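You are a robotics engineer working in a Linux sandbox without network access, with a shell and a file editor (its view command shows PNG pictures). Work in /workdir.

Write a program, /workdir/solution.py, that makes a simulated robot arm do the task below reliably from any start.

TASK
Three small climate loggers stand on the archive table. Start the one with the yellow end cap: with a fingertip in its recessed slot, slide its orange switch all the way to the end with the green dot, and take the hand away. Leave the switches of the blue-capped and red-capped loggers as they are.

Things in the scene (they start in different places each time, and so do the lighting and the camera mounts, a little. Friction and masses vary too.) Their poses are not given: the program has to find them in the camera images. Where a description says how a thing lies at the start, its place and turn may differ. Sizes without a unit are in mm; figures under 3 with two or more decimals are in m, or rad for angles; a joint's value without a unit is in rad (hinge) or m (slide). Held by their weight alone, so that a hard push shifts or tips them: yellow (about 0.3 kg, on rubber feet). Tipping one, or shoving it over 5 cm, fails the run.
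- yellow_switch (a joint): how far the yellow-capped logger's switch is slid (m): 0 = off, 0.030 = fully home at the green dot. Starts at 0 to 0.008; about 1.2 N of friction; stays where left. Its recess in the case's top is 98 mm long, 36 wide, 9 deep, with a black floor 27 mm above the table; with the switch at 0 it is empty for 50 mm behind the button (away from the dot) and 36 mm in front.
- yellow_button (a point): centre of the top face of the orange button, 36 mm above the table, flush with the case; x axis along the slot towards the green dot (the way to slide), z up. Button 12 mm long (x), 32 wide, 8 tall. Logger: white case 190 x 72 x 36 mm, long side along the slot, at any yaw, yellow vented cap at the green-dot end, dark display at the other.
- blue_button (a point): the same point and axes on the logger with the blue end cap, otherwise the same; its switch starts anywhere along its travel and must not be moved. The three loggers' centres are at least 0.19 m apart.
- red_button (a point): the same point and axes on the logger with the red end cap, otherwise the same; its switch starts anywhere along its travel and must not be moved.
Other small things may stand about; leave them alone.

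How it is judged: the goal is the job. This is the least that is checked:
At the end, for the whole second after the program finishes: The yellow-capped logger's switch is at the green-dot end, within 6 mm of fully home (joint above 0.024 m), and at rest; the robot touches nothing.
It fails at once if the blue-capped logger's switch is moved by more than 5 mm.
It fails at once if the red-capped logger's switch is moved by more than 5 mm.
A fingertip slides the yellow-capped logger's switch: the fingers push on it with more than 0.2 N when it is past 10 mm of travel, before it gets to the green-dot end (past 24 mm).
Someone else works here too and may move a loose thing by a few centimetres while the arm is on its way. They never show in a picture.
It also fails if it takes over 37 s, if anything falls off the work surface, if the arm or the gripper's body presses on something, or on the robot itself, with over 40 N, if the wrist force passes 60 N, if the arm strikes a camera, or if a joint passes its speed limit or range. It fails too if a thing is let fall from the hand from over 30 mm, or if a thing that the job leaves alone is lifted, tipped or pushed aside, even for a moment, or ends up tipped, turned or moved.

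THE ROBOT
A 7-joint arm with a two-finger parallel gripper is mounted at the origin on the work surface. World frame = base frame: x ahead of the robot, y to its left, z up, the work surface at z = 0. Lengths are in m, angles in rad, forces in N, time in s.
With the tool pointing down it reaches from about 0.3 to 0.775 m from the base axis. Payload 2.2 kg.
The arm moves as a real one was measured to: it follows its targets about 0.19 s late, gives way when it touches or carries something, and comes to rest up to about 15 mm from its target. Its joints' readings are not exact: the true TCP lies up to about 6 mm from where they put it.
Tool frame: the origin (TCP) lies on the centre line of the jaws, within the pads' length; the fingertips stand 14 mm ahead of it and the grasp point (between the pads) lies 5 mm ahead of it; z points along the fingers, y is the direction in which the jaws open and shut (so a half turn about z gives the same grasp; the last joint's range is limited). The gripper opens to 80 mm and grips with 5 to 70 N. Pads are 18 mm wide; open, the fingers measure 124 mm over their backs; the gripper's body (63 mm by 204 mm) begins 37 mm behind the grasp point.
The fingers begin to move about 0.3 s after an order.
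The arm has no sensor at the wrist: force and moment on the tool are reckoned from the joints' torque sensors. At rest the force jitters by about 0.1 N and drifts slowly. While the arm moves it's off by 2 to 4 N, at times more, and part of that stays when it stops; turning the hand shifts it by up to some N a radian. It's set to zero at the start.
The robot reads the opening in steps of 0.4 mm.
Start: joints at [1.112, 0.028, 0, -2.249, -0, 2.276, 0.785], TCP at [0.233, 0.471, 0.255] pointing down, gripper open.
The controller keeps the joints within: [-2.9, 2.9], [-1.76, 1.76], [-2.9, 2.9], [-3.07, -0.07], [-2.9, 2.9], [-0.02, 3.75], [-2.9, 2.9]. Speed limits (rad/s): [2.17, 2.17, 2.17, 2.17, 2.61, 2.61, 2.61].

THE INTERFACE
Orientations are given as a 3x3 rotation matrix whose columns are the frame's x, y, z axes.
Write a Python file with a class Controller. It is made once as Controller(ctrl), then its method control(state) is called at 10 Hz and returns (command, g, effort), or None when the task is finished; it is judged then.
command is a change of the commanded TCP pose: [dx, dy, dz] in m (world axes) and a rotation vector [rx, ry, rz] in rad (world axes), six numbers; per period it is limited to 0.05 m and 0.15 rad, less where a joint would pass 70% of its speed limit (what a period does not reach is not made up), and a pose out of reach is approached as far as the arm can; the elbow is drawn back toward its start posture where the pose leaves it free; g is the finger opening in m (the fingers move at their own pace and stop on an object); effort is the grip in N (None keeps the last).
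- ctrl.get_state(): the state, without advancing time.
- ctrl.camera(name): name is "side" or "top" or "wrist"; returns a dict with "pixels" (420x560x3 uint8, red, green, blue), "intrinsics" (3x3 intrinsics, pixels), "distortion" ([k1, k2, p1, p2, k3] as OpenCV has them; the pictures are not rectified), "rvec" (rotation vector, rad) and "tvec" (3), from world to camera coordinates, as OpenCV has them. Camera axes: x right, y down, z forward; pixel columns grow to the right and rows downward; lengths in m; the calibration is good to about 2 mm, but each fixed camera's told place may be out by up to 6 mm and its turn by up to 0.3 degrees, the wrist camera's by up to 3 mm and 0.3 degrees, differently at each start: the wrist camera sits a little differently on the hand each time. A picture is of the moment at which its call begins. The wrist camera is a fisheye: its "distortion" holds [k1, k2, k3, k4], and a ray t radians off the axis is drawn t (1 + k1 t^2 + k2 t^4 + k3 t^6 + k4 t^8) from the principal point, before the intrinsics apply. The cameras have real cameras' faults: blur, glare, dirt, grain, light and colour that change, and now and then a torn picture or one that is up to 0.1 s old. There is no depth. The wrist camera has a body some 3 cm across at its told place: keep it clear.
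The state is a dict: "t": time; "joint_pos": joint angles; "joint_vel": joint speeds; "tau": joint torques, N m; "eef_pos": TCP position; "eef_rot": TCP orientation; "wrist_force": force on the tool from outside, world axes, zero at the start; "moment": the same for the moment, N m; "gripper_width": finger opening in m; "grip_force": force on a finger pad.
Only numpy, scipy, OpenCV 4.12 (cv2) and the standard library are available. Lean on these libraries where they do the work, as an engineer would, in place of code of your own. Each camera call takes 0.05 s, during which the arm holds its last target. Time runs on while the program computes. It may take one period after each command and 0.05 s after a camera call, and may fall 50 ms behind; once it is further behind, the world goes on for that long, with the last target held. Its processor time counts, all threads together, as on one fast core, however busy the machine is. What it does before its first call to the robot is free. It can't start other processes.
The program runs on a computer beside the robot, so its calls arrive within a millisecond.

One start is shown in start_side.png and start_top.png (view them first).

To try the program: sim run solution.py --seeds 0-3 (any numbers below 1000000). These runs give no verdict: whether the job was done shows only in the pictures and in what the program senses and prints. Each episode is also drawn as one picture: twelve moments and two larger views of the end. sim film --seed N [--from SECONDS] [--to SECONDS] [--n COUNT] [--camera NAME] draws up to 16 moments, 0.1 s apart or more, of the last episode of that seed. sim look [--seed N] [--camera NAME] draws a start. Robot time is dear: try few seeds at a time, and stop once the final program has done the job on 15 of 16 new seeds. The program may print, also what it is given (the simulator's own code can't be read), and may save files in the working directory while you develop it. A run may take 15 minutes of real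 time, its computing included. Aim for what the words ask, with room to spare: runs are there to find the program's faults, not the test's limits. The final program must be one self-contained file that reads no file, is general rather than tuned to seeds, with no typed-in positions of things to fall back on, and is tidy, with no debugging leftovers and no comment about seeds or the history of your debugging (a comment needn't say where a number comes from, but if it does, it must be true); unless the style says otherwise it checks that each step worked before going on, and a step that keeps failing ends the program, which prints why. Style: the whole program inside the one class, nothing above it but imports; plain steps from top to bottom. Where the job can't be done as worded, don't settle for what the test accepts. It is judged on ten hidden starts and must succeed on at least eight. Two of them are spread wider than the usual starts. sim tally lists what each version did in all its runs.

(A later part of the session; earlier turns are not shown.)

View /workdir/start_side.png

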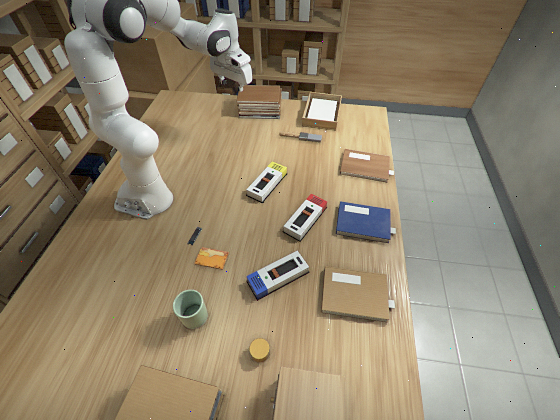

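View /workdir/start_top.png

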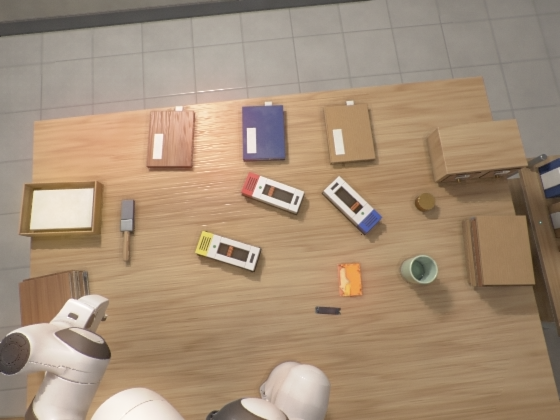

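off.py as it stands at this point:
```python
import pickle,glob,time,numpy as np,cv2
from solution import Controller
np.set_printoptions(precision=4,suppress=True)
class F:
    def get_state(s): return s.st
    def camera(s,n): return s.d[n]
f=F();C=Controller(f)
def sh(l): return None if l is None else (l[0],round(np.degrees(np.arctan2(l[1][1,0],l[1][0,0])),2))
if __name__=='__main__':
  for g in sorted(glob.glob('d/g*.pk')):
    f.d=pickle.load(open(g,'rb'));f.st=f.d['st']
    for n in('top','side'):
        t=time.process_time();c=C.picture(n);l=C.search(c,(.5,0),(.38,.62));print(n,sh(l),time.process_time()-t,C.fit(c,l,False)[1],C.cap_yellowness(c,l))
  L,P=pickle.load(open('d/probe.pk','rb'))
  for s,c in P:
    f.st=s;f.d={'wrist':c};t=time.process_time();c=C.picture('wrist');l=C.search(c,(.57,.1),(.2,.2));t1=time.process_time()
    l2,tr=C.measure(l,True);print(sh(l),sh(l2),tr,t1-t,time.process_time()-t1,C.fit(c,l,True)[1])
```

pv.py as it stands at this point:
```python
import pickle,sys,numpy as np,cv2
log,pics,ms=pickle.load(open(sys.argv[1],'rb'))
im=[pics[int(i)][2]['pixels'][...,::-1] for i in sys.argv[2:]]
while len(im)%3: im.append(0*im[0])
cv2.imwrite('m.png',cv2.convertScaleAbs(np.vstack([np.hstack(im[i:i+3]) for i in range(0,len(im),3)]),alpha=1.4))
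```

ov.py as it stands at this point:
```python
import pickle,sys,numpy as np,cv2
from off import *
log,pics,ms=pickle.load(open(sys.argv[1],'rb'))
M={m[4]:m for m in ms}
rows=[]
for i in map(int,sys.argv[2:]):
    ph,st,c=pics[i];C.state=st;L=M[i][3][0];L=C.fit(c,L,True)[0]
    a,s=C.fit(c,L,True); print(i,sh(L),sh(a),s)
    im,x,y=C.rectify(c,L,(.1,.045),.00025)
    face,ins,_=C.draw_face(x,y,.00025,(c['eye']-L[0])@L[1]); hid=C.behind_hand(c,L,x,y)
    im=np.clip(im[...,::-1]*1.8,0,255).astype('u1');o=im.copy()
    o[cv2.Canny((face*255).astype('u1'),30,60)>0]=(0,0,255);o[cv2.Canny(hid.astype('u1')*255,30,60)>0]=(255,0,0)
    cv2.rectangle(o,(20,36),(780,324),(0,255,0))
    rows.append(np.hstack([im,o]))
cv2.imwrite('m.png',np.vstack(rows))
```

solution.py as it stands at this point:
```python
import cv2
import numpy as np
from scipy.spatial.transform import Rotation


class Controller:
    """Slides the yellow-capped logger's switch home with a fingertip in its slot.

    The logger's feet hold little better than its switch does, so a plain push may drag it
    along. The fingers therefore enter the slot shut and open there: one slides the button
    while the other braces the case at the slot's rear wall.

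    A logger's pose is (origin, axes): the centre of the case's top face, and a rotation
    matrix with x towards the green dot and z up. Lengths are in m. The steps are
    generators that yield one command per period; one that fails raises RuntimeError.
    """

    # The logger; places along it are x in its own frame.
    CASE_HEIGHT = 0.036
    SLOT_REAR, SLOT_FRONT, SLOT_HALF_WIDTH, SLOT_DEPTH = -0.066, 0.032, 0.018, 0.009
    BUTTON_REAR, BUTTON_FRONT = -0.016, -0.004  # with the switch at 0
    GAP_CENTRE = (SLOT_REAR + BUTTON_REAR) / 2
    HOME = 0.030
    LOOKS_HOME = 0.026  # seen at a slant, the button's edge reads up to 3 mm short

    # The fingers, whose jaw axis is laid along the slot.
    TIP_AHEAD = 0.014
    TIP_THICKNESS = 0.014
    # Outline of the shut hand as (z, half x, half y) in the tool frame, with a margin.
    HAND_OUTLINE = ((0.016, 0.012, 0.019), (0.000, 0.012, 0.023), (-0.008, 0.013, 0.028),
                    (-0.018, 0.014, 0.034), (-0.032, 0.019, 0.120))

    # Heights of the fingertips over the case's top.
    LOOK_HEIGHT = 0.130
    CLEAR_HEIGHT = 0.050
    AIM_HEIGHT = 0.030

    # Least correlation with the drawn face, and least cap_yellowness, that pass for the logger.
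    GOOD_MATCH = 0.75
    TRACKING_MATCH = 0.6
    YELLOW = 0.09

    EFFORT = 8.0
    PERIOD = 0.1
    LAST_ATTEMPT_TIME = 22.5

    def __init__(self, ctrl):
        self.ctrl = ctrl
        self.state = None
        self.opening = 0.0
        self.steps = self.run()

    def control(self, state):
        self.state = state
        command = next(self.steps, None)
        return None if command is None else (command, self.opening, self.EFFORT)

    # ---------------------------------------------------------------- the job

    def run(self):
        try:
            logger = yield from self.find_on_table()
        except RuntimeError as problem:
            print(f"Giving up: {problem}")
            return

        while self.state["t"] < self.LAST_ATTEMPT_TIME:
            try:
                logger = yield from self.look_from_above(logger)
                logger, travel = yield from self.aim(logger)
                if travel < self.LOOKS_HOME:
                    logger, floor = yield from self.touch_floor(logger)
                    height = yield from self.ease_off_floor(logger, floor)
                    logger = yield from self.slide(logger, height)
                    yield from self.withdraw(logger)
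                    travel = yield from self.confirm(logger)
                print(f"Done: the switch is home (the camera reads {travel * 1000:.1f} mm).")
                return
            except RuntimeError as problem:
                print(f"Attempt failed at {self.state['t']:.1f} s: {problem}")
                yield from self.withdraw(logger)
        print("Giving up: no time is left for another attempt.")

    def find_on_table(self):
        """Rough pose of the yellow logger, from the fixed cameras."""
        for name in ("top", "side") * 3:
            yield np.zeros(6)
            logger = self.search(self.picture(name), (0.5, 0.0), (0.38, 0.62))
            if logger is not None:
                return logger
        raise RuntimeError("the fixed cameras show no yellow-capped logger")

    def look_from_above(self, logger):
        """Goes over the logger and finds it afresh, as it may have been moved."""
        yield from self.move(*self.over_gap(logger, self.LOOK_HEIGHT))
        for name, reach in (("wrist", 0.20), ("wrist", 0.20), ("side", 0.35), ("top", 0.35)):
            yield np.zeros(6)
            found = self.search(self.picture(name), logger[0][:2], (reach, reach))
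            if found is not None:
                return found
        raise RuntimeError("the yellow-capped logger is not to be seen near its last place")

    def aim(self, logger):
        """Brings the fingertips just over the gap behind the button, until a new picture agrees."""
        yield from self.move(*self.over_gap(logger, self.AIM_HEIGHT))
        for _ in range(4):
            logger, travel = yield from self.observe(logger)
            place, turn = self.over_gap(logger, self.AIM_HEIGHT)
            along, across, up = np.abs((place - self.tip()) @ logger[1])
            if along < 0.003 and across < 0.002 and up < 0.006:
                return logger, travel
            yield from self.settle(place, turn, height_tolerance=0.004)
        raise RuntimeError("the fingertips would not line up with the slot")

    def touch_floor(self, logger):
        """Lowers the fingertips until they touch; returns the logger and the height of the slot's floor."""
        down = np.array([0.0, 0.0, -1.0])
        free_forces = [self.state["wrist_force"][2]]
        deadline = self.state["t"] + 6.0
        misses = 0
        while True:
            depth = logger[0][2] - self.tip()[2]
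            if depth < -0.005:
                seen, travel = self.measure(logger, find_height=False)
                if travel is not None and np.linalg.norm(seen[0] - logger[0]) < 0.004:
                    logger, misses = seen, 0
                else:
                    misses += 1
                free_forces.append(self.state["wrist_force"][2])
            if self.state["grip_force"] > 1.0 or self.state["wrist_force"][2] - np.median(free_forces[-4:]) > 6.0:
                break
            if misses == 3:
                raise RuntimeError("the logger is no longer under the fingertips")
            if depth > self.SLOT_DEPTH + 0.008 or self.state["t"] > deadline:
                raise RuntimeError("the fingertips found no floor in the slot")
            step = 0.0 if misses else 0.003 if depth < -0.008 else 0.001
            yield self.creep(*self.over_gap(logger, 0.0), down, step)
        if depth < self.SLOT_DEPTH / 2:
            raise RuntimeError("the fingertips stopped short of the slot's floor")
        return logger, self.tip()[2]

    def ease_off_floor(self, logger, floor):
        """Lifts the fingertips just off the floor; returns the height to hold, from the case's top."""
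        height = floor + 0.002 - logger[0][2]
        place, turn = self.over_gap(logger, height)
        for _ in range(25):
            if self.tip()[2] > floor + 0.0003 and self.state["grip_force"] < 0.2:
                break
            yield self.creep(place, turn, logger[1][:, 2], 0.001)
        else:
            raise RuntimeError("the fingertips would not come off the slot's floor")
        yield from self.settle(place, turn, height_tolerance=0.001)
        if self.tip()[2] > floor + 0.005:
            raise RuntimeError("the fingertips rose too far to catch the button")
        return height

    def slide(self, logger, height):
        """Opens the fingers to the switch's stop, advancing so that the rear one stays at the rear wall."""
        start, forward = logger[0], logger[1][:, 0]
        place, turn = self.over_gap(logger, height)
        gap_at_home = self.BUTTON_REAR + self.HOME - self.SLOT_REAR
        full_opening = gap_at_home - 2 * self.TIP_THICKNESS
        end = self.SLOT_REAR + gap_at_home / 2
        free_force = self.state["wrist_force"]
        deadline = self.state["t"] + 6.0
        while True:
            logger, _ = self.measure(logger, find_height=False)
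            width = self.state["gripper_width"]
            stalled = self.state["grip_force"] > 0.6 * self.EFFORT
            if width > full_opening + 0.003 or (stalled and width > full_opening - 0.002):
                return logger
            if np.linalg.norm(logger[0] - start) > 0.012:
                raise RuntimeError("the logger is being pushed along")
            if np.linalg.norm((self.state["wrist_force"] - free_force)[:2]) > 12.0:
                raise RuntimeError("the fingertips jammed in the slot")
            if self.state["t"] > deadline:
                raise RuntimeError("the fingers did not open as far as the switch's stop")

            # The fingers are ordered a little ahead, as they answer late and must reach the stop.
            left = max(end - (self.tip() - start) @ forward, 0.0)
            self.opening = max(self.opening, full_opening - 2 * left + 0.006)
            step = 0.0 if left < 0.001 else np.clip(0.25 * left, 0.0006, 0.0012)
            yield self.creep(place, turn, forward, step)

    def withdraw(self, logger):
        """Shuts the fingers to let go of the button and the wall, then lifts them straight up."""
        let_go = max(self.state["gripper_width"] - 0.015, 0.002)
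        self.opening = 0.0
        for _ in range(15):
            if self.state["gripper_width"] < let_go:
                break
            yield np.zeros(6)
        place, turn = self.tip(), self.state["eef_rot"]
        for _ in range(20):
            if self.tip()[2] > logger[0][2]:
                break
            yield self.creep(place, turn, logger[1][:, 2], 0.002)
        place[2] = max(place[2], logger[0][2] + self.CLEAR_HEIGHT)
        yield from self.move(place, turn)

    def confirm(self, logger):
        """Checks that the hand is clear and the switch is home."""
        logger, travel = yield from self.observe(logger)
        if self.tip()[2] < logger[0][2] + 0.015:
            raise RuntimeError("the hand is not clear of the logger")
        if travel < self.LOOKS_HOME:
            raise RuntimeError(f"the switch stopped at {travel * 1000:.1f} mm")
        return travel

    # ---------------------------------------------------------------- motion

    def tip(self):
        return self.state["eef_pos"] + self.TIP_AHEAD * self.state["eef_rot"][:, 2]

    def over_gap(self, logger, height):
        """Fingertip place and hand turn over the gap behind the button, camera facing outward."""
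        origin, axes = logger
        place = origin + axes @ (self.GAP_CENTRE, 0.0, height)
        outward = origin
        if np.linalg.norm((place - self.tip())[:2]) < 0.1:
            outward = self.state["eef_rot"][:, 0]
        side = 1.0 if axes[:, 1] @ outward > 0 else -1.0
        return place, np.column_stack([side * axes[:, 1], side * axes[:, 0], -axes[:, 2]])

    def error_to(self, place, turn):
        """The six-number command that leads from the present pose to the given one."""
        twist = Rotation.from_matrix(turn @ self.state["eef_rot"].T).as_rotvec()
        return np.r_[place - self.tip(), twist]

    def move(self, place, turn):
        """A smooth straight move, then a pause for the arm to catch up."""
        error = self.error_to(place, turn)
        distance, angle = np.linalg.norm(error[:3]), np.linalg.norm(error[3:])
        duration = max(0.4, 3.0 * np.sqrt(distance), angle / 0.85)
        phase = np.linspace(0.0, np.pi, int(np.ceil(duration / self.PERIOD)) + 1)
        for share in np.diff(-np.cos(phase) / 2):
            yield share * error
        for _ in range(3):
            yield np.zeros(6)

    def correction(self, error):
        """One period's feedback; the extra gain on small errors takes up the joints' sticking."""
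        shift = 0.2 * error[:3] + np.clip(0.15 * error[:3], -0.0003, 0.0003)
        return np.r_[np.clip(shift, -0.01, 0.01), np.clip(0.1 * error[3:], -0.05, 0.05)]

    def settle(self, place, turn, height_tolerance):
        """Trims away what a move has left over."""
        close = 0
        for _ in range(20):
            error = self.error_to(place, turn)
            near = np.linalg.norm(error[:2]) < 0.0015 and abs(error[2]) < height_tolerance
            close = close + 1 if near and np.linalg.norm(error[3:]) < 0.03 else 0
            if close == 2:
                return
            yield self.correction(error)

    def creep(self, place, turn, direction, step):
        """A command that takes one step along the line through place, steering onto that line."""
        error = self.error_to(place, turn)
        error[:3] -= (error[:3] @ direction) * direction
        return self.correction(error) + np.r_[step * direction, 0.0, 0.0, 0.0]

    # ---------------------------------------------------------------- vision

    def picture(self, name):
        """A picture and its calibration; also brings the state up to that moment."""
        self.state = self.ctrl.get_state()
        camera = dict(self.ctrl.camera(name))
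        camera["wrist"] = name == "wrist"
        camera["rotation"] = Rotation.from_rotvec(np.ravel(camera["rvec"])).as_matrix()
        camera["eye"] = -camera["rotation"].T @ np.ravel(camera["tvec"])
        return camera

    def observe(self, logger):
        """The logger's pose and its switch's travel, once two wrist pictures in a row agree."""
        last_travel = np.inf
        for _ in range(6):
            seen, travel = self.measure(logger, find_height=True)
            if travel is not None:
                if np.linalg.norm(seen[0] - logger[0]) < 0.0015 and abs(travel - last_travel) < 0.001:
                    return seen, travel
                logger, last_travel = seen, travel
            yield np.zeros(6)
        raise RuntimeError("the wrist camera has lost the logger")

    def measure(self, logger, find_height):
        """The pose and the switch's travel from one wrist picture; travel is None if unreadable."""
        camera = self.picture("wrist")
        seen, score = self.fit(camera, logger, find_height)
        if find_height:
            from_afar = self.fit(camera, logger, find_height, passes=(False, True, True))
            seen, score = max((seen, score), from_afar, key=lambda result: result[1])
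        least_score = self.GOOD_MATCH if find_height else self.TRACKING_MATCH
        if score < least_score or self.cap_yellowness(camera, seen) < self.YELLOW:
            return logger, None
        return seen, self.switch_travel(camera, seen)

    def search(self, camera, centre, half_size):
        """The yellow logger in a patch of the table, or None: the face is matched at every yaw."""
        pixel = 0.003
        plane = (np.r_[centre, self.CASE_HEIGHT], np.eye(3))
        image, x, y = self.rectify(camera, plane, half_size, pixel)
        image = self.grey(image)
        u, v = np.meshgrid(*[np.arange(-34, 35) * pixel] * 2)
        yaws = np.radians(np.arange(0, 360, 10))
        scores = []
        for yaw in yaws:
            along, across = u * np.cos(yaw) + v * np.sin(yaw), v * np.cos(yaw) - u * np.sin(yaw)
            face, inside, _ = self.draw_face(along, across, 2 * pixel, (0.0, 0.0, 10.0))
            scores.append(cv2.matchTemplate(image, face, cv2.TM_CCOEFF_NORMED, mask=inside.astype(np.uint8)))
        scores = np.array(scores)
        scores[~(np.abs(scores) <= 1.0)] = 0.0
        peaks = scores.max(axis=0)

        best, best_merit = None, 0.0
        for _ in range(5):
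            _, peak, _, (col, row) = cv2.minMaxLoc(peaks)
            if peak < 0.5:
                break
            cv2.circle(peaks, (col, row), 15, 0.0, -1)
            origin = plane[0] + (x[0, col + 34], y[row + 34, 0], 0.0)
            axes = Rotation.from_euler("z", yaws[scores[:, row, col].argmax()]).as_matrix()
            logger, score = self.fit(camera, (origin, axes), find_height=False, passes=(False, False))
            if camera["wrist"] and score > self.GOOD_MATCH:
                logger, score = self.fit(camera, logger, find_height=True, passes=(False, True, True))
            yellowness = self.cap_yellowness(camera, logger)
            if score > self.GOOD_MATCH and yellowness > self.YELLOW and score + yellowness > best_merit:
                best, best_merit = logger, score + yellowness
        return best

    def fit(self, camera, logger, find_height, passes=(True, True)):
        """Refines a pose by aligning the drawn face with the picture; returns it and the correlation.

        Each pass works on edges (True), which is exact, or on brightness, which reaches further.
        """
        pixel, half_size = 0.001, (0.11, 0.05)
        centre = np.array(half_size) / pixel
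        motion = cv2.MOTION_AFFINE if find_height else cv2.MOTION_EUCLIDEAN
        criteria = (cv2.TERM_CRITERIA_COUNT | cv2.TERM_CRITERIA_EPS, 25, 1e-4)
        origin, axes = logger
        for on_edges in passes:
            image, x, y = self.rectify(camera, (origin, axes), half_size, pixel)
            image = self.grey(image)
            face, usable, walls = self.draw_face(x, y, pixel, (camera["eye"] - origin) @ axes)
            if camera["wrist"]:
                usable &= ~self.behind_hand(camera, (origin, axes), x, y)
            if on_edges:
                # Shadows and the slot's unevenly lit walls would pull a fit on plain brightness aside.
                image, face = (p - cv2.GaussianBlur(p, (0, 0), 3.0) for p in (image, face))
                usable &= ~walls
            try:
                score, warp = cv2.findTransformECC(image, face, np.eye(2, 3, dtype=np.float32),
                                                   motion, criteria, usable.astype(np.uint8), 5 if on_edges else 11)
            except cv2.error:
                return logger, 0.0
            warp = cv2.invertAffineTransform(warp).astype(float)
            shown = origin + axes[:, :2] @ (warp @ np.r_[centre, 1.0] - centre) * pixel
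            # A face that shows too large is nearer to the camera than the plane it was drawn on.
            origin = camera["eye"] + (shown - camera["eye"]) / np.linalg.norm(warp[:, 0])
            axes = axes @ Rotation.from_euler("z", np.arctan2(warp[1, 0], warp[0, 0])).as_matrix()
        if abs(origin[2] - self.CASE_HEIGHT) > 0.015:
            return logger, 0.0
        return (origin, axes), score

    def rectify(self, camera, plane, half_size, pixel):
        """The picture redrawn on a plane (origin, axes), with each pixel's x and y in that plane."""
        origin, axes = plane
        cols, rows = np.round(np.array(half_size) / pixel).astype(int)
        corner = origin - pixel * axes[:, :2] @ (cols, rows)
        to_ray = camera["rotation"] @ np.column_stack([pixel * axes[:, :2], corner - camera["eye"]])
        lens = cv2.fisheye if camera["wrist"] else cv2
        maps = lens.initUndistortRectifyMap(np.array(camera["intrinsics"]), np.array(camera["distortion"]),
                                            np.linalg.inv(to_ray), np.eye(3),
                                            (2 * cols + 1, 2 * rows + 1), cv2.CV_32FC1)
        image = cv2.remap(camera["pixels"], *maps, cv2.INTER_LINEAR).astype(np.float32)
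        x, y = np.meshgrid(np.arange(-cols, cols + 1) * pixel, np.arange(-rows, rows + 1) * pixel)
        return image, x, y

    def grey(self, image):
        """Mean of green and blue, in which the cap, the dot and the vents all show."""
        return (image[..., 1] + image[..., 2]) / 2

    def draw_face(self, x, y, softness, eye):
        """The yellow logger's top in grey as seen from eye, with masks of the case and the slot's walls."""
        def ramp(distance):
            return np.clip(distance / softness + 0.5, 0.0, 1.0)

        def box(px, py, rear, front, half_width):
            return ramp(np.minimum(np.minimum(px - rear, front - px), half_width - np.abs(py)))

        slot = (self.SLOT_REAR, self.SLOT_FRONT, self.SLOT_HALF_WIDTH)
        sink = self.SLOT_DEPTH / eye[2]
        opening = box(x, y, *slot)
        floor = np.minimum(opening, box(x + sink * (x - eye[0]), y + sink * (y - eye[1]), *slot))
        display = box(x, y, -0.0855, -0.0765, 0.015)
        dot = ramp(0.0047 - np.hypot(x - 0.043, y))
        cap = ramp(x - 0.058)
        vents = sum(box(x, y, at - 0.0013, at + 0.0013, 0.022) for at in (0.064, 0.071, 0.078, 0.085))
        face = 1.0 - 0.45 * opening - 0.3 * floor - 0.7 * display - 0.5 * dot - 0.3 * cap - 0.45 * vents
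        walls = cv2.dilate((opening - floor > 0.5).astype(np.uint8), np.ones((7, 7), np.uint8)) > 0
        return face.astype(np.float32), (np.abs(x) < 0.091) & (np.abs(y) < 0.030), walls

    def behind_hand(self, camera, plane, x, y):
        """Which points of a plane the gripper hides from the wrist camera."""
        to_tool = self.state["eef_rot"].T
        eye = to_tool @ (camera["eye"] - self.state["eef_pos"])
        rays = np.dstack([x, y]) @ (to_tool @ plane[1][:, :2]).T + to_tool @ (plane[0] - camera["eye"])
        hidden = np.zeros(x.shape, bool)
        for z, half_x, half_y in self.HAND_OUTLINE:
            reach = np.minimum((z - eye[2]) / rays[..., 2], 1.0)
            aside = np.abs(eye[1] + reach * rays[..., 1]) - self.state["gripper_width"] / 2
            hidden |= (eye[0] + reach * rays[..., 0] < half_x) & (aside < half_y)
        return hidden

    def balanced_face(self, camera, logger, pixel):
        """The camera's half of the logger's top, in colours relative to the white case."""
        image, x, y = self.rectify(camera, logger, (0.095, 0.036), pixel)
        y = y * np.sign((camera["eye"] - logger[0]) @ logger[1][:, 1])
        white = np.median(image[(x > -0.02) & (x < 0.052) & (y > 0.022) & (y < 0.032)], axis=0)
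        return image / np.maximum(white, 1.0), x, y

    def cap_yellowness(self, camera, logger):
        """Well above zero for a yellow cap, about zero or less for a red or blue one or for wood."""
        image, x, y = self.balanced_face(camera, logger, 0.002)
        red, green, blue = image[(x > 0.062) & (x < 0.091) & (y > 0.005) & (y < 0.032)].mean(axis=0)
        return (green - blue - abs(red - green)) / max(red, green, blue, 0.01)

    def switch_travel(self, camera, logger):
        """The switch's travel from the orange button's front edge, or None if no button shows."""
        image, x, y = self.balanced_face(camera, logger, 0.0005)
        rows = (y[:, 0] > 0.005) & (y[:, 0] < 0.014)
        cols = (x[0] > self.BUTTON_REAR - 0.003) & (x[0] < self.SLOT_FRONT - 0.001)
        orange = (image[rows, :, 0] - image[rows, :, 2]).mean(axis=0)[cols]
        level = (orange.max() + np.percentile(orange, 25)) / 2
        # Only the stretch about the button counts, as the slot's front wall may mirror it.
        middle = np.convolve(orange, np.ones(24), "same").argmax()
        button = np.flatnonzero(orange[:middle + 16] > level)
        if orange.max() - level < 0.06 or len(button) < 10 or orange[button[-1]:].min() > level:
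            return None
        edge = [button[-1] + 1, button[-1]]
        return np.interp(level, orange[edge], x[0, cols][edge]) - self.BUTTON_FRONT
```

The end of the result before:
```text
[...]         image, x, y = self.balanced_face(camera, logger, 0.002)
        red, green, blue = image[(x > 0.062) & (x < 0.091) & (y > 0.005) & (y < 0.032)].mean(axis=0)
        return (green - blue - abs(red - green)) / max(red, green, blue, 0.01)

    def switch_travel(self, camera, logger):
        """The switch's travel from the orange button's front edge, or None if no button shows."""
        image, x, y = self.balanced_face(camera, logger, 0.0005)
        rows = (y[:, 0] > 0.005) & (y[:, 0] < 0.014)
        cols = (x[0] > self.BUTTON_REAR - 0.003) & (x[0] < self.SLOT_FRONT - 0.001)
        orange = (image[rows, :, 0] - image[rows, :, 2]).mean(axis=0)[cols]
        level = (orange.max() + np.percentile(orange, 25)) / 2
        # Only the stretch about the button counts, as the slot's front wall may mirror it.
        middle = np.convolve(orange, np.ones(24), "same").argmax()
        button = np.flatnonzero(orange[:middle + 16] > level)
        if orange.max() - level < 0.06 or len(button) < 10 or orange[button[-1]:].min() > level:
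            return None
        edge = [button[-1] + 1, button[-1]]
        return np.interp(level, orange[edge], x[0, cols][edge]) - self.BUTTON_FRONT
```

```bash
cd /workdir; sed -i 's/^    EFFORT = 8.0$/    EFFORT = 8.0  # N/; s/^    PERIOD = 0.1$/    PERIOD = 0.1  # s/; s/^    LAST_ATTEMPT_TIME = 22.5$/    LAST_ATTEMPT_TIME = 22.5  # s; an attempt begun later would not end in time/' solution.py; sim run solution.py --seeds 2000-2007 | tee f1
```

```text
seed 2000: ran (18.62 s, 0.87 s of it while the program computed)
  peaks (forces smoothed over 0.04 s; joint_speed as a share of its limit): {'wrist_N': 7.68, 'joint_speed': 0.33}
  printed:
    Done: the switch is home (the camera reads 28.7 mm).
seed 2001: ran (15.86 s, 0.86 s of it while the program computed)
  peaks (forces smoothed over 0.04 s; joint_speed as a share of its limit): {'wrist_N': 5.96, 'joint_speed': 0.54}
  printed:
    Done: the switch is home (the camera reads 29.1 mm).
seed 2002: ran (15.78 s, 0.88 s of it while the program computed)
  peaks (forces smoothed over 0.04 s; joint_speed as a share of its limit): {'wrist_N': 3.79, 'joint_speed': 0.39}
  printed:
    Done: the switch is home (the camera reads 28.7 mm).
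seed 2003: ran (15.38 s, 0.78 s of it while the program computed)
  peaks (forces smoothed over 0.04 s; joint_speed as a share of its limit): {'wrist_N': 3.01, 'joint_speed': 0.39}
  printed:
    Done: the switch is home (the camera reads 29.4 mm).
seed 2004: ran (26.98 s, 1.78 s of it while the program computed)
  peaks (forces smoothed over 0.04 s; joint_speed as a share of its limit): {'wrist_N': 0.86, 'joint_speed': 0.23}
  printed:
    Attempt failed at 7.4 s: the wrist camera has lost the logger
    Attempt failed at 13.1 s: the wrist camera has lost the logger
    Attempt failed at 19.2 s: the wrist camera has lost the logger
    Attempt failed at 24.9 s: the wrist camera has lost the logger
    Giving up: no time is left for another attempt.
seed 2005: ran (16.01 s, 0.96 s of it while the program computed)
  peaks (forces smoothed over 0.04 s; joint_speed as a share of its limit): {'wrist_N': 4.54, 'joint_speed': 0.25}
  printed:
    Done: the switch is home (the camera reads 29.6 mm).
seed 2006: ran (18.82 s, 0.87 s of it while the program computed)
  peaks (forces smoothed over 0.04 s; joint_speed as a share of its limit): {'wrist_N': 3.96, 'joint_speed': 0.24}
  printed:
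    Done: the switch is home (the camera reads 28.2 mm).
seed 2007: ran (17.82 s, 0.47 s of it while the program computed)
  peaks (forces smoothed over 0.04 s; joint_speed as a share of its limit): {'wrist_N': 7.12, 'joint_speed': 0.26}
  printed:
    Done: the switch is home (the camera reads 29.4 mm).
seed 2000 drawn, picture: /workdir/pics/film_29_2000.png
seed 2001 drawn, picture: /workdir/pics/film_29_2001.png
seed 2002 drawn, picture: /workdir/pics/film_29_2002.png
seed 2003 drawn, picture: /workdir/pics/film_29_2003.png
seed 2004 drawn, picture: /workdir/pics/film_29_2004.png
seed 2005 drawn, picture: /workdir/pics/film_29_2005.png
seed 2006 drawn, picture: /workdir/pics/film_29_2006.png
seed 2007 drawn, picture: /workdir/pics/film_29_2007.png
8 run
```

```bash
cd /workdir; cat solution.py wrap.txt | sed 's/LAST_ATTEMPT_TIME = 22.5/LAST_ATTEMPT_TIME = 5/' > dev.py; sim run dev.py --seeds 2004 | tee out; F=$(grep -o '/workdir/d/r.*pk' out); python3 - $F <<'E'
import sys,pickle
from off import *
log,pics,ms=pickle.load(open(sys.argv[1],'rb'))
for ph,st,l,r,i in ms:
    C.state=st;c=pics[i][2]
    for p in ((True,True),(False,True,True)):
        L,s=C.fit(c,l,True,p);print(i,sh(L),round(s,3),C.cap_yellowness(c,L),C.switch_travel(c,L))
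E
python3 pv.py $F 1 2 3; cp m.png m2.png; python3 ov.py $F 2 3
```

View /workdir/m2.png

View /workdir/m.png

```text
seed 2004: ran (9.72 s, 1.32 s of it while the program computed)
  peaks (forces smoothed over 0.04 s; joint_speed as a share of its limit): {'wrist_N': 0.86, 'joint_speed': 0.23}
  printed:
    0.1 find_on_table [644.4 165.3  36. ] yaw 61.1 tip [ 67.8 508.3 204.3]
    4.0 look_from_above [645.7 161.9  36. ] yaw 60.9 tip [-40.3   4.3 126.8]
    Attempt failed at 7.6 s: the wrist camera has lost the logger
    8.4 withdraw  tip [-35.1 -12.2  42.2]
    Giving up: no time is left for another attempt.
    /workdir/d/r1799214595378222106.pk
seed 2004 drawn, picture: /workdir/pics/film_30_2004.png
1 run
4 (array([0.647 , 0.1601, 0.035 ]), np.float64(62.75)) 0.864 0.1796242 0.0003230436483585247
4 (array([0.647 , 0.1601, 0.035 ]), np.float64(62.75)) 0.864 0.17989609 0.00033032956092979553
5 (array([0.647, 0.16 , 0.035]), np.float64(62.73)) 0.86 0.16545735 0.00035890601341506375
5 (array([0.647, 0.16 , 0.035]), np.float64(62.73)) 0.86 0.16561495 0.00035971023141910573
6 (array([0.6469, 0.16  , 0.0349]), np.float64(62.71)) 0.843 0.0695415 7.689535906945603e-05
6 (array([0.6469, 0.16  , 0.0349]), np.float64(62.71)) 0.844 0.069537364 7.552889241394748e-05
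7 (array([0.647 , 0.16  , 0.0349]), np.float64(62.71)) 0.857 0.07863637 9.119400151016976e-05
7 (array([0.647 , 0.16  , 0.0349]), np.float64(62.71)) 0.859 0.07858997 9.204877614798698e-05
8 (array([0.647 , 0.16  , 0.0349]), np.float64(62.79)) 0.862 0.08430485 8.56177657873004e-05
8 (array([0.647 , 0.16  , 0.0349]), np.float64(62.78)) 0.861 0.08476551 8.51297374290811e-05
9 (array([0.647 , 0.16  , 0.0349]), np.float64(62.75)) 0.863 0.08096357 5.768592107537919e-05
9 (array([0.647 , 0.16  , 0.0349]), np.float64(62.75)) 0.863 0.08061693 5.804150152453804e-05
10 (array([0.647 , 0.16  , 0.0349]), np.float64(62.74)) 0.861 0.07215585 3.3169724878391246e-05
10 (array([0.647 , 0.16  , 0.0349]), np.float64(62.75)) 0.861 0.07224002 3.3169724878391246e-05
11 (array([0.6469, 0.1601, 0.0348]), np.float64(62.76)) 0.862 0.072582476 5.7619414539952785e-05
11 (array([0.6469, 0.1601, 0.0348]), np.float64(62.76)) 0.861 0.07240634 6.008776170436658e-05
Traceback (most recent call last):
  File "/workdir/ov.py", line 7, in <module>
    ph,st,c=pics[i];C.state=st;L=M[i][3][0];L=C.fit(c,L,True)[0]
                                 ~^^^
KeyError: 2
```

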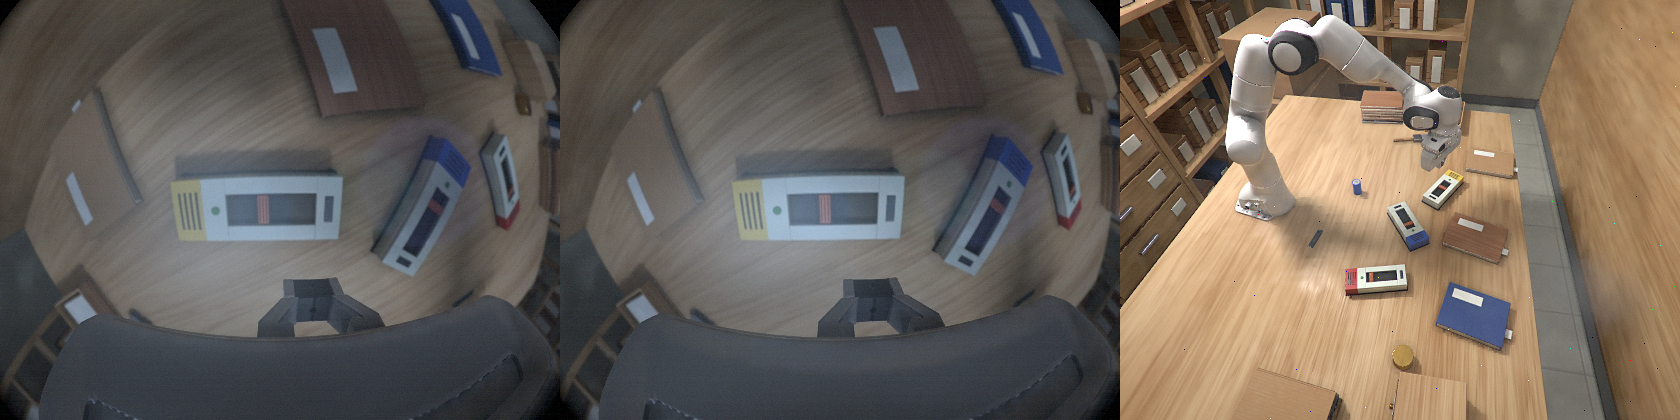

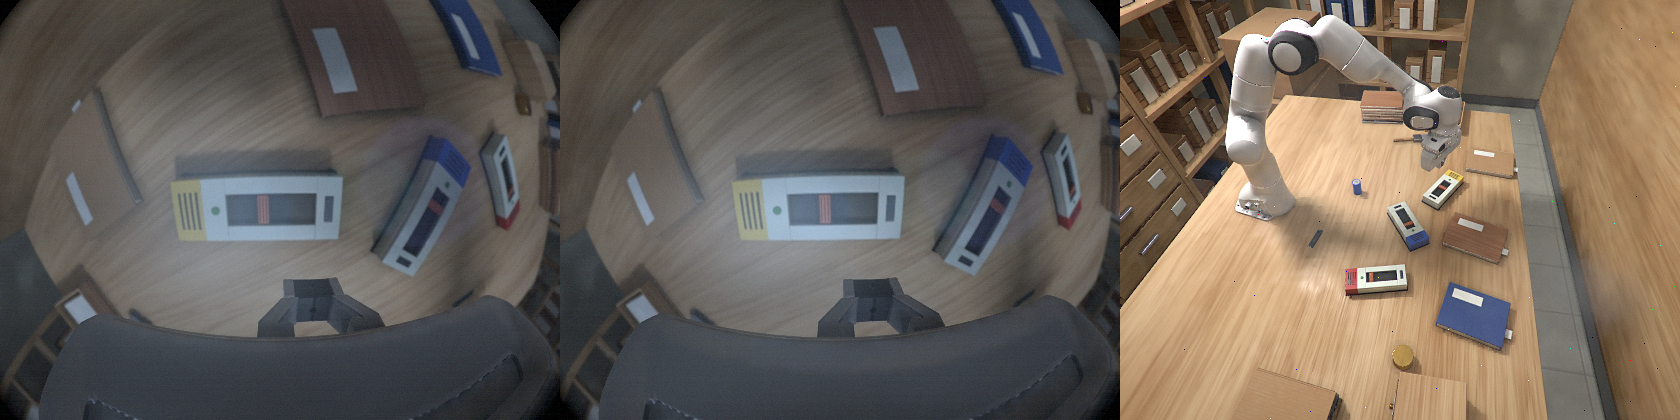

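```bash
cd /workdir; python3 - <<'E'
s=open('solution.py').read()
def rep(a,b):
    global s
    assert s.count(a)==1,a
    s=s.replace(a,b)
rep("(green - blue - abs(red - green))","(green - blue - abs(red - green) / 2)")
rep("Well above zero for a yellow cap, about zero or less for a red or blue one or for wood.","Well above zero for a yellow cap, less so for wood, below zero for a red or a blue cap.")
rep("YELLOW = 0.09","YELLOW = 0.05")
rep('''        least_score = self.GOOD_MATCH if find_height else self.TRACKING_MATCH
        if score < least_score or self.cap_yellowness(camera, seen) < self.YELLOW:
''','''        if score < (self.GOOD_MATCH if find_height else self.TRACKING_MATCH):
''')
rep('''        for name in ("top", "side") * 3:
            yield np.zeros(6)
            logger = self.search(self.picture(name), (0.5, 0.0), (0.38, 0.62))
''','''        for _ in range(3):
            yield np.zeros(6)
            logger = self.search(("top", "side"), (0.5, 0.0), (0.38, 0.62))
''')
rep('''        for name, reach in (("wrist", 0.20), ("wrist", 0.20), ("side", 0.35), ("top", 0.35)):
            yield np.zeros(6)
            found = self.search(self.picture(name), logger[0][:2], (reach, reach))
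''','''        for names, reach in ((["wrist"], 0.20), (["wrist"], 0.20), (["top", "side"], 0.35)):
            yield np.zeros(6)
            found = self.search(names, logger[0][:2], (reach, reach))
''')
rep('("top", "side"), (0.5','["top", "side"], (0.5')
rep('''    def search(self, camera, centre, half_size):
        """The yellow logger in a patch of the table, or None: the face is matched at every yaw."""
''','''    def search(self, names, centre, half_size):
        """The likeliest yellow-capped logger that these cameras show in a patch of the table, or None."""
        best, best_merit = None, 0.0
        for name in names:
            camera = self.picture(name)
            for logger, score in self.candidates(camera, centre, half_size):
                yellowness = self.cap_yellowness(camera, logger)
                if score > self.GOOD_MATCH and yellowness > self.YELLOW and score + yellowness > best_merit:
                    best, best_merit = logger, score + yellowness
        return best

    def candidates(self, camera, centre, half_size):
        """Poses and correlations of the best matches of a logger's face, tried at every yaw."""
''')
rep('''        best, best_merit = None, 0.0
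        for _ in range(5):''','''        found = []
        for _ in range(5):''')
rep('''            yellowness = self.cap_yellowness(camera, logger)
            if score > self.GOOD_MATCH and yellowness > self.YELLOW and score + yellowness > best_merit:
                best, best_merit = logger, score + yellowness
        return best

    def fit''','''            found.append((logger, score))
        return found

    def fit''')
open('solution.py','w').write(s)
E
cat > marg2.py <<'E'
from off import *
for fn in sorted(glob.glob('d/r*.pk'))[4:]:
    log,pics,ms=pickle.load(open(fn,'rb'));o=[]
    for i,(ph,st,c) in enumerate(pics):
        if ph not in('find_on_table','look_from_above') or i>3: continue
        C.state=st
        r=C.candidates(c,*((ms[0][2][0][:2],(.2,.2)) if c['wrist'] else ((.5,0),(.38,.62))))
        o.append(('W' if c['wrist'] else 'F',[(round(s,2),round(float(C.cap_yellowness(c,l)),2)) for l,s in r if s>.75]))
    print(o)
E
python3 marg2.py; sim run solution.py --seeds 2004
```

```text
[('F', [(0.99, 0.24), (0.98, -0.39), (0.93, -0.24)]), ('W', [(0.95, 0.26)])]
[('F', [(0.99, -0.42), (0.98, 0.33), (0.94, -0.25)]), ('W', [(0.95, 0.27)])]
[('F', [(0.99, -0.46), (0.98, 0.32), (0.93, -0.27), (0.93, 0.1)]), ('W', [(0.93, 0.29)])]
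[('F', [(0.98, -0.48), (0.98, 0.37), (0.94, -0.29)]), ('W', [(0.92, 0.36)])]
[('F', [(0.98, -0.39), (0.98, 0.33), (0.93, -0.28), (0.91, 0.08)]), ('W', [(0.94, 0.38)])]
[('F', [(0.99, -0.41), (0.99, 0.37), (0.94, -0.25), (0.92, 0.1)]), ('W', [(0.94, 0.4)])]
[('F', [(0.95, -0.26), (0.99, 0.39), (0.98, -0.42)]), ('W', [(0.97, 0.36)])]
[('F', [(0.98, 0.33), (0.97, -0.39), (0.93, -0.2)]), ('W', [(0.96, 0.27)])]
[('F', [(0.99, -0.41), (0.99, 0.37), (0.94, -0.25), (0.92, 0.1)]), ('W', [(0.94, 0.39)])]
[('F', [(0.98, -0.47), (0.93, -0.27), (0.99, 0.41)]), ('W', [(0.94, 0.46)])]
[('F', [(0.94, -0.23), (0.95, 0.26), (0.89, -0.16)]), ('W', [(0.97, 0.33)])]
[('F', [(0.98, -0.45), (0.98, 0.37), (0.91, 0.07), (0.91, 0.08)]), ('W', [(0.94, 0.39)])]
[('F', [(0.98, -0.38), (0.99, 0.23), (0.93, -0.21)]), ('W', [(0.95, 0.3)])]
[('F', [(0.98, 0.28), (0.98, -0.46), (0.94, -0.27), (0.9, 0.05)]), ('W', [(0.95, 0.12)]), ('W', [(0.96, 0.12)]), ('F', [(0.98, 0.27), (0.96, -0.24), (0.93, -0.47), (0.89, 0.01)])]
seed 2004: ran (17.91 s, 0.96 s of it while the program computed)
  peaks (forces smoothed over 0.04 s; joint_speed as a share of its limit): {'wrist_N': 6.49, 'joint_speed': 0.23}
  printed:
    Done: the switch is home (the camera reads 28.8 mm).
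seed 2004 drawn, picture: /workdir/pics/film_31_2004.png
1 run
```

```bash
cd /workdir; sim run solution.py --seeds 3000-3007 | tee f1 | grep -v -e drawn -e printed
```

```text
seed 3000: ran (16.64 s, 1.04 s of it while the program computed)
  peaks (forces smoothed over 0.04 s; joint_speed as a share of its limit): {'wrist_N': 3.79, 'joint_speed': 0.28}
    Done: the switch is home (the camera reads 28.2 mm).
seed 3001: ran (17.4 s, 1.0 s of it while the program computed)
  peaks (forces smoothed over 0.04 s; joint_speed as a share of its limit): {'wrist_N': 3.95, 'joint_speed': 0.18}
    Done: the switch is home (the camera reads 29.7 mm).
seed 3002: ran (18.24 s, 1.14 s of it while the program computed)
  peaks (forces smoothed over 0.04 s; joint_speed as a share of its limit): {'wrist_N': 4.53, 'joint_speed': 0.24}
    Done: the switch is home (the camera reads 28.1 mm).
seed 3003: ran (18.69 s, 0.94 s of it while the program computed)
  peaks (forces smoothed over 0.04 s; joint_speed as a share of its limit): {'wrist_N': 3.37, 'joint_speed': 0.22}
    Done: the switch is home (the camera reads 29.3 mm).
seed 3004: ran (18.73 s, 1.23 s of it while the program computed)
  peaks (forces smoothed over 0.04 s; joint_speed as a share of its limit): {'wrist_N': 5.59, 'joint_speed': 0.28}
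    Done: the switch is home (the camera reads 28.9 mm).
seed 3005: ran (17.58 s, 1.33 s of it while the program computed)
  peaks (forces smoothed over 0.04 s; joint_speed as a share of its limit): {'wrist_N': 5.62, 'joint_speed': 0.16}
    Done: the switch is home (the camera reads 29.4 mm).
seed 3006: ran (17.28 s, 0.78 s of it while the program computed)
  peaks (forces smoothed over 0.04 s; joint_speed as a share of its limit): {'wrist_N': 3.74, 'joint_speed': 0.17}
    Done: the switch is home (the camera reads 30.0 mm).
seed 3007: ran (22.96 s, 1.66 s of it while the program computed)
  peaks (forces smoothed over 0.04 s; joint_speed as a share of its limit): {'wrist_N': 4.57, 'joint_speed': 0.31}
    Attempt failed at 7.5 s: the wrist camera has lost the logger
    Done: the switch is home (the camera reads 29.5 mm).
8 run
```

```bash
cd /workdir; sim run solution.py --seeds 3008-3015 | tee f2 | grep -v -e drawn -e printed; python3 -c "
import cv2,numpy as np,re
fs=re.findall(r'/workdir/pics/\S+png',open('f1').read()+open('f2').read())
im=[cv2.resize(cv2.imread(f)[675+100:675+350,100:500],None,fx=1.1,fy=1.1) for f in fs]
cv2.imwrite('m.png',np.vstack([np.hstack(im[i:i+4]) for i in range(0,16,4)]))"; sim film --seed 3007 --from 3 --to 12 --n 12 --camera top
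```

View /workdir/m.png

```text
seed 3008: ran (17.63 s, 1.38 s of it while the program computed)
  peaks (forces smoothed over 0.04 s; joint_speed as a share of its limit): {'wrist_N': 5.76, 'joint_speed': 0.38}
    Done: the switch is home (the camera reads 29.7 mm).
seed 3009: ran (18.98 s, 1.28 s of it while the program computed)
  peaks (forces smoothed over 0.04 s; joint_speed as a share of its limit): {'wrist_N': 5.89, 'joint_speed': 0.36}
    Done: the switch is home (the camera reads 28.9 mm).
seed 3010: ran (20.01 s, 1.46 s of it while the program computed)
  peaks (forces smoothed over 0.04 s; joint_speed as a share of its limit): {'wrist_N': 5.02, 'joint_speed': 0.35}
    Done: the switch is home (the camera reads 29.5 mm).
seed 3011: ran (18.69 s, 1.39 s of it while the program computed)
  peaks (forces smoothed over 0.04 s; joint_speed as a share of its limit): {'wrist_N': 5.64, 'joint_speed': 0.26}
    Done: the switch is home (the camera reads 28.7 mm).
seed 3012: ran (16.57 s, 1.07 s of it while the program computed)
  peaks (forces smoothed over 0.04 s; joint_speed as a share of its limit): {'wrist_N': 3.39, 'joint_speed': 0.2}
    Done: the switch is home (the camera reads 28.0 mm).
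seed 3013: ran (18.59 s, 1.14 s of it while the program computed)
  peaks (forces smoothed over 0.04 s; joint_speed as a share of its limit): {'wrist_N': 4.98, 'joint_speed': 0.3}
    Done: the switch is home (the camera reads 28.9 mm).
seed 3014: ran (17.21 s, 1.21 s of it while the program computed)
  peaks (forces smoothed over 0.04 s; joint_speed as a share of its limit): {'wrist_N': 6.83, 'joint_speed': 0.33}
    Done: the switch is home (the camera reads 29.6 mm).
seed 3015: ran (19.83 s, 1.33 s of it while the program computed)
  peaks (forces smoothed over 0.04 s; joint_speed as a share of its limit): {'wrist_N': 10.06, 'joint_speed': 0.34}
    Done: the switch is home (the camera reads 28.1 mm).
8 run
picture: /workdir/pics/part_0_3007.png
```

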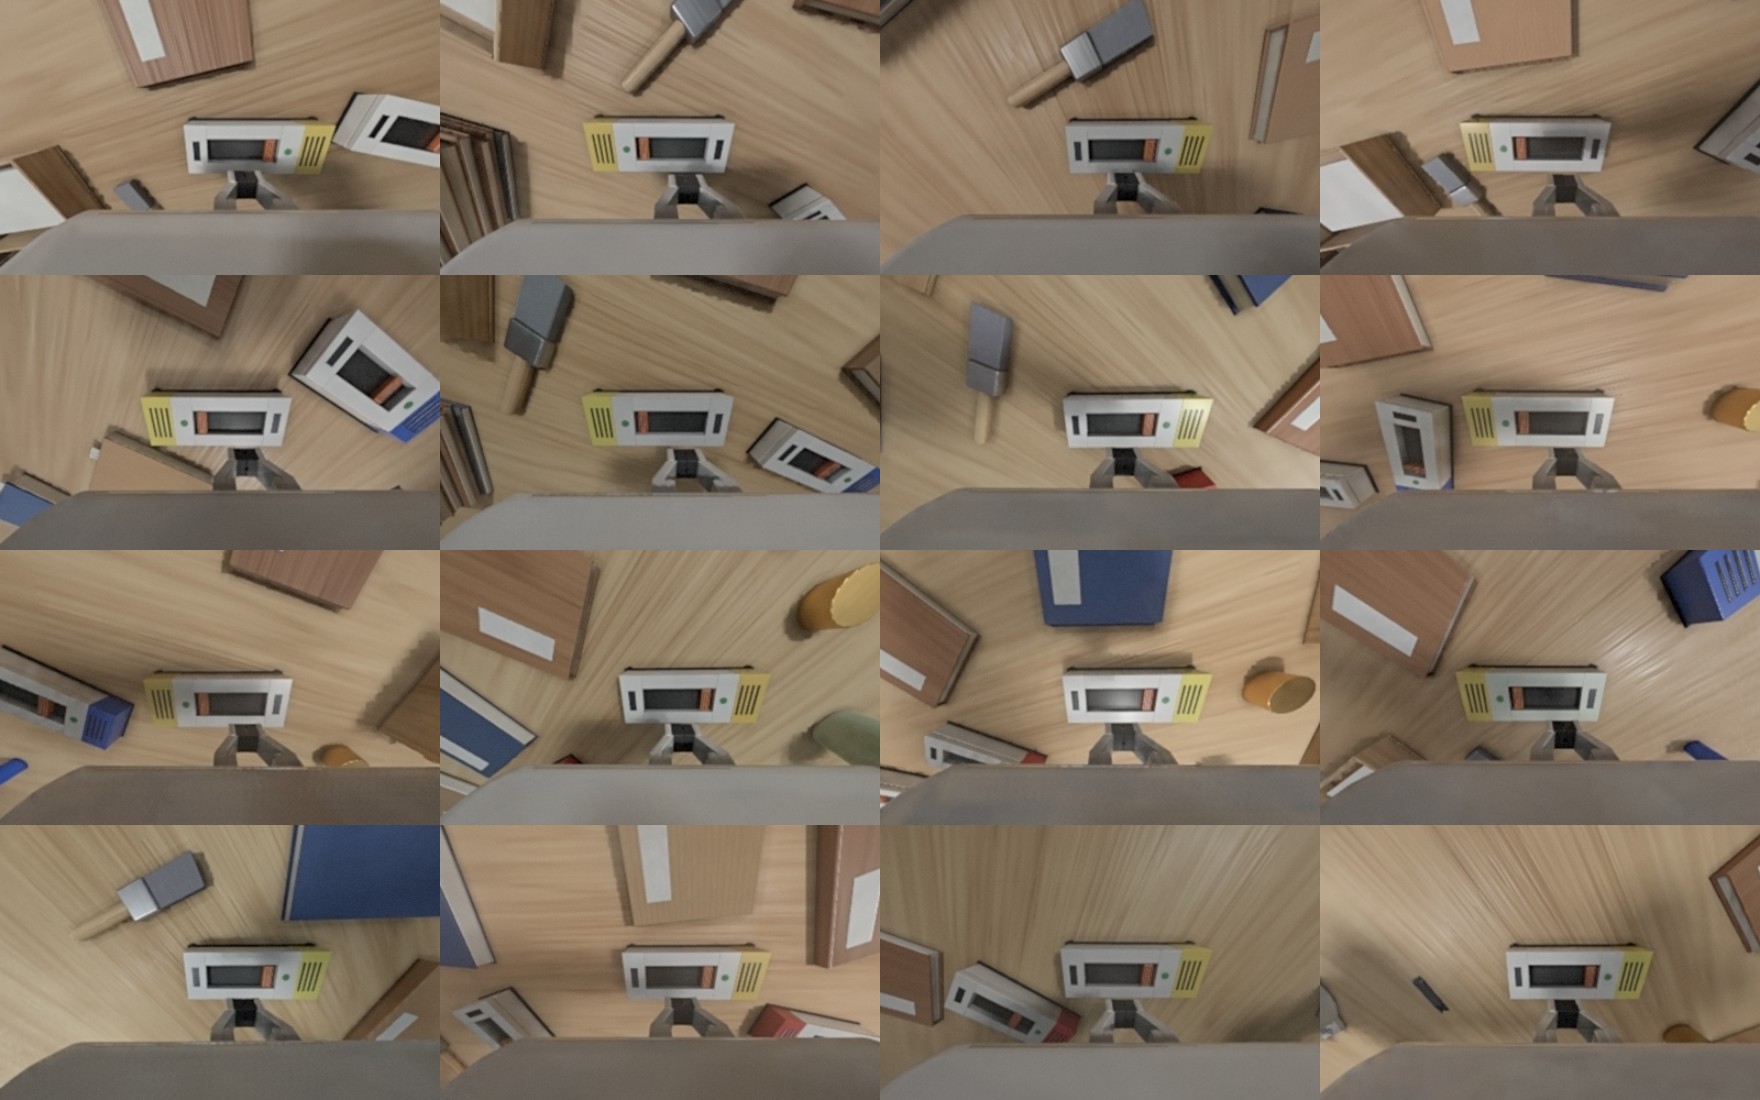

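```bash
cd /workdir; sim film --seed 3007 --from 4.5 --to 8 --n 8 --camera wrist; sim film --seed 3000 --from 4 --to 16 --n 8 --camera wrist; sim tally solution.py | tail -30; ls -t pics | head -2; python3 -c "
import cv2,numpy as np,glob,os
f=sorted(glob.glob('pics/part*'),key=os.path.getmtime)[-2:]
cv2.imwrite('m.png',np.vstack([cv2.imread(x) for x in f]))"
```

View /workdir/m.png

```text
picture: /workdir/pics/part_1_3007.png
picture: /workdir/pics/part_2_3000.png
version 1, grab.py: 2 runs, on seeds 1-2; peak wrist force 0 N, highest fall 0 mm, largest shift of a thing to be left alone 0 mm
version 2, probe.py: 1 runs, on seeds 1; peak wrist force 1 N, highest fall 0 mm, largest shift of a thing to be left alone 0 mm
version 3, dev.py: 1 runs, on seeds 1; peak wrist force 6 N, highest fall 0 mm, largest shift of a thing to be left alone 0 mm
version 4, dev.py: 4 runs, on seeds 2-5; peak wrist force 10 N, highest fall 0 mm, largest shift of a thing to be left alone 0 mm
version 5, dev.py: 2 runs, on seeds 3-4; peak wrist force 8 N, highest fall 0 mm, largest shift of a thing to be left alone 0 mm
version 6, dev.py: 4 runs, on seeds 2,5-7; peak wrist force 10 N, highest fall 0 mm, largest shift of a thing to be left alone 0 mm
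version 7, dev.py: 6 runs, on seeds 7-12; peak wrist force 8 N, highest fall 0 mm, largest shift of a thing to be left alone 0 mm
version 8, inj.py: 1 runs, on seeds 116; peak wrist force 4 N, highest fall 0 mm, largest shift of a thing to be left alone 0 mm
version 9, solution.py: 8 runs, on seeds 2000-2007; peak wrist force 8 N, highest fall 0 mm, largest shift of a thing to be left alone 0 mm
version 10, dev.py: 1 runs, on seeds 2004; peak wrist force 1 N, highest fall 0 mm, largest shift of a thing to be left alone 0 mm
version 11, solution.py as it stands: 17 runs, on seeds 2004,3000-3015; peak wrist force 10 N, highest fall 0 mm, largest shift of a thing to be left alone 0 mm
part_2_3000.png
part_1_3007.png
```

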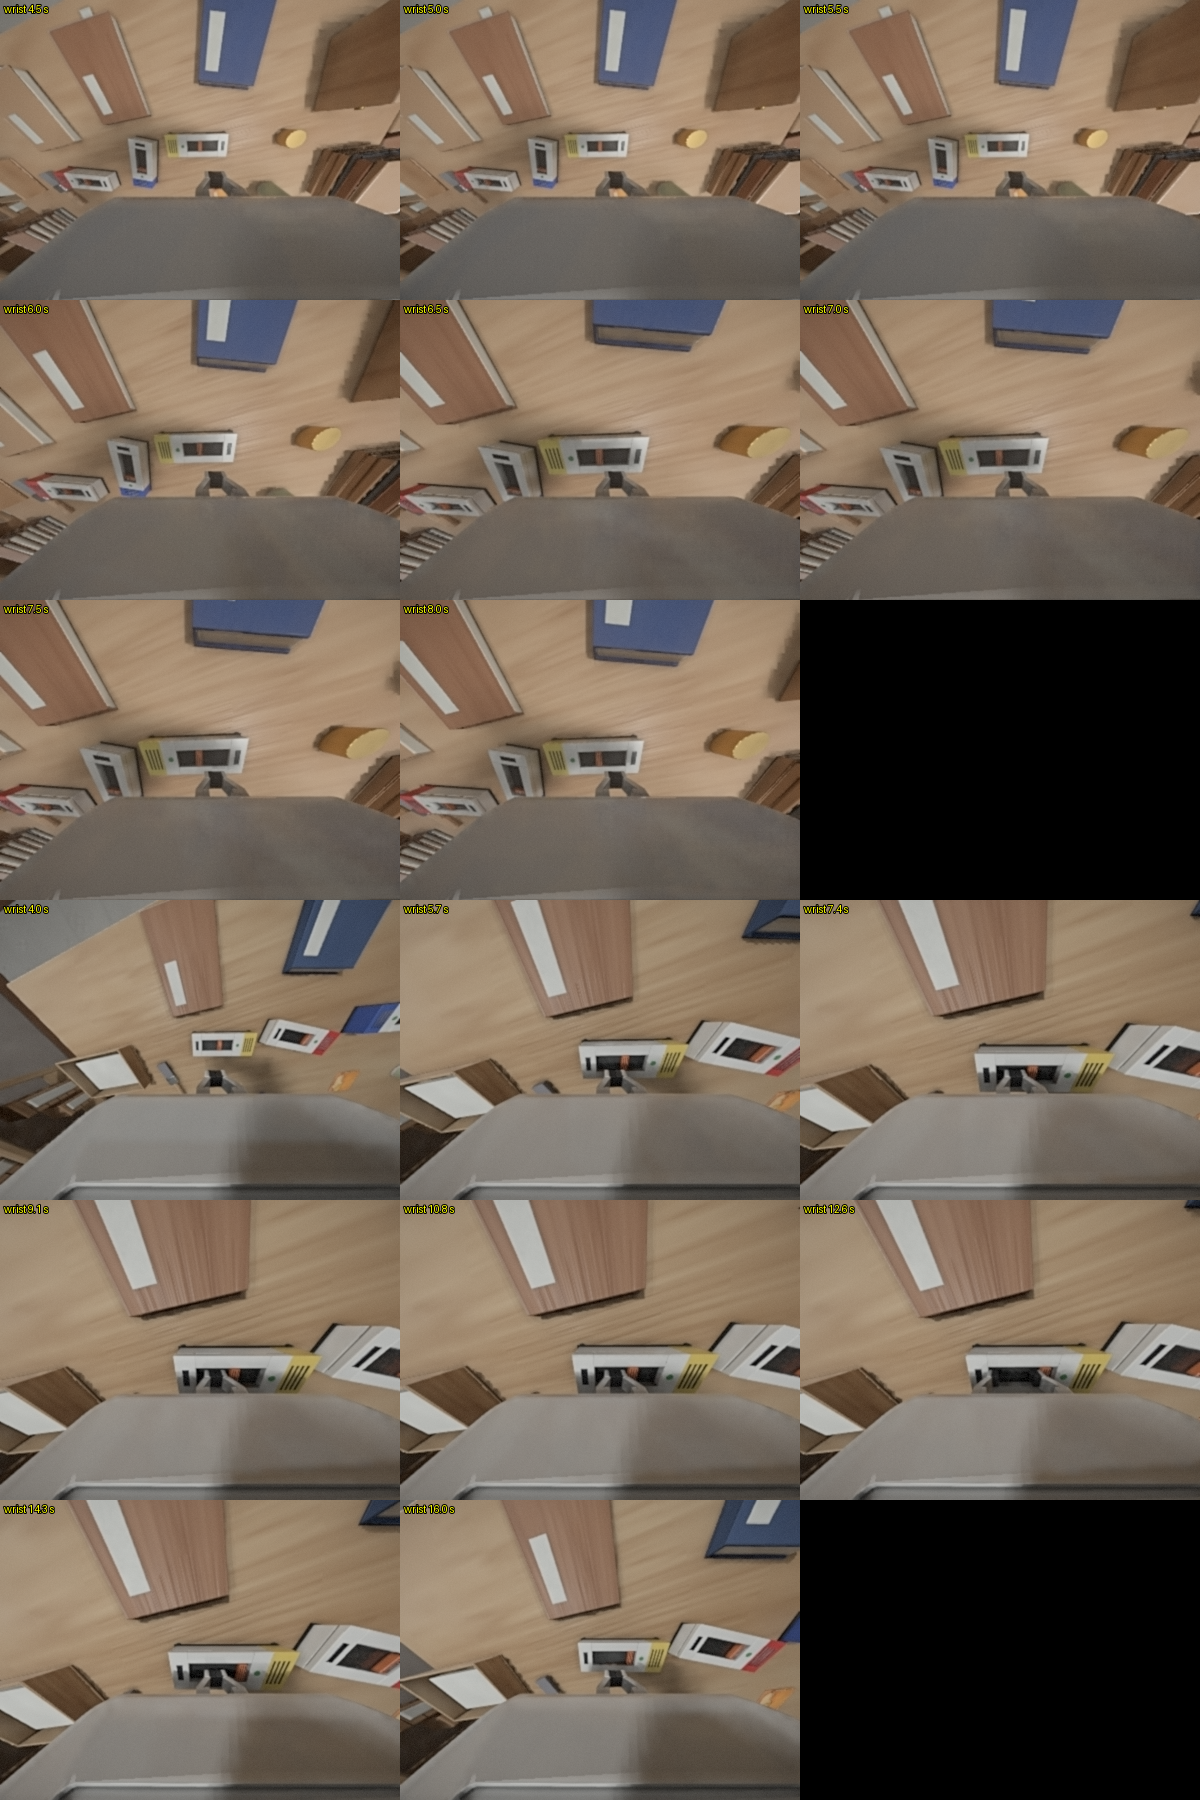

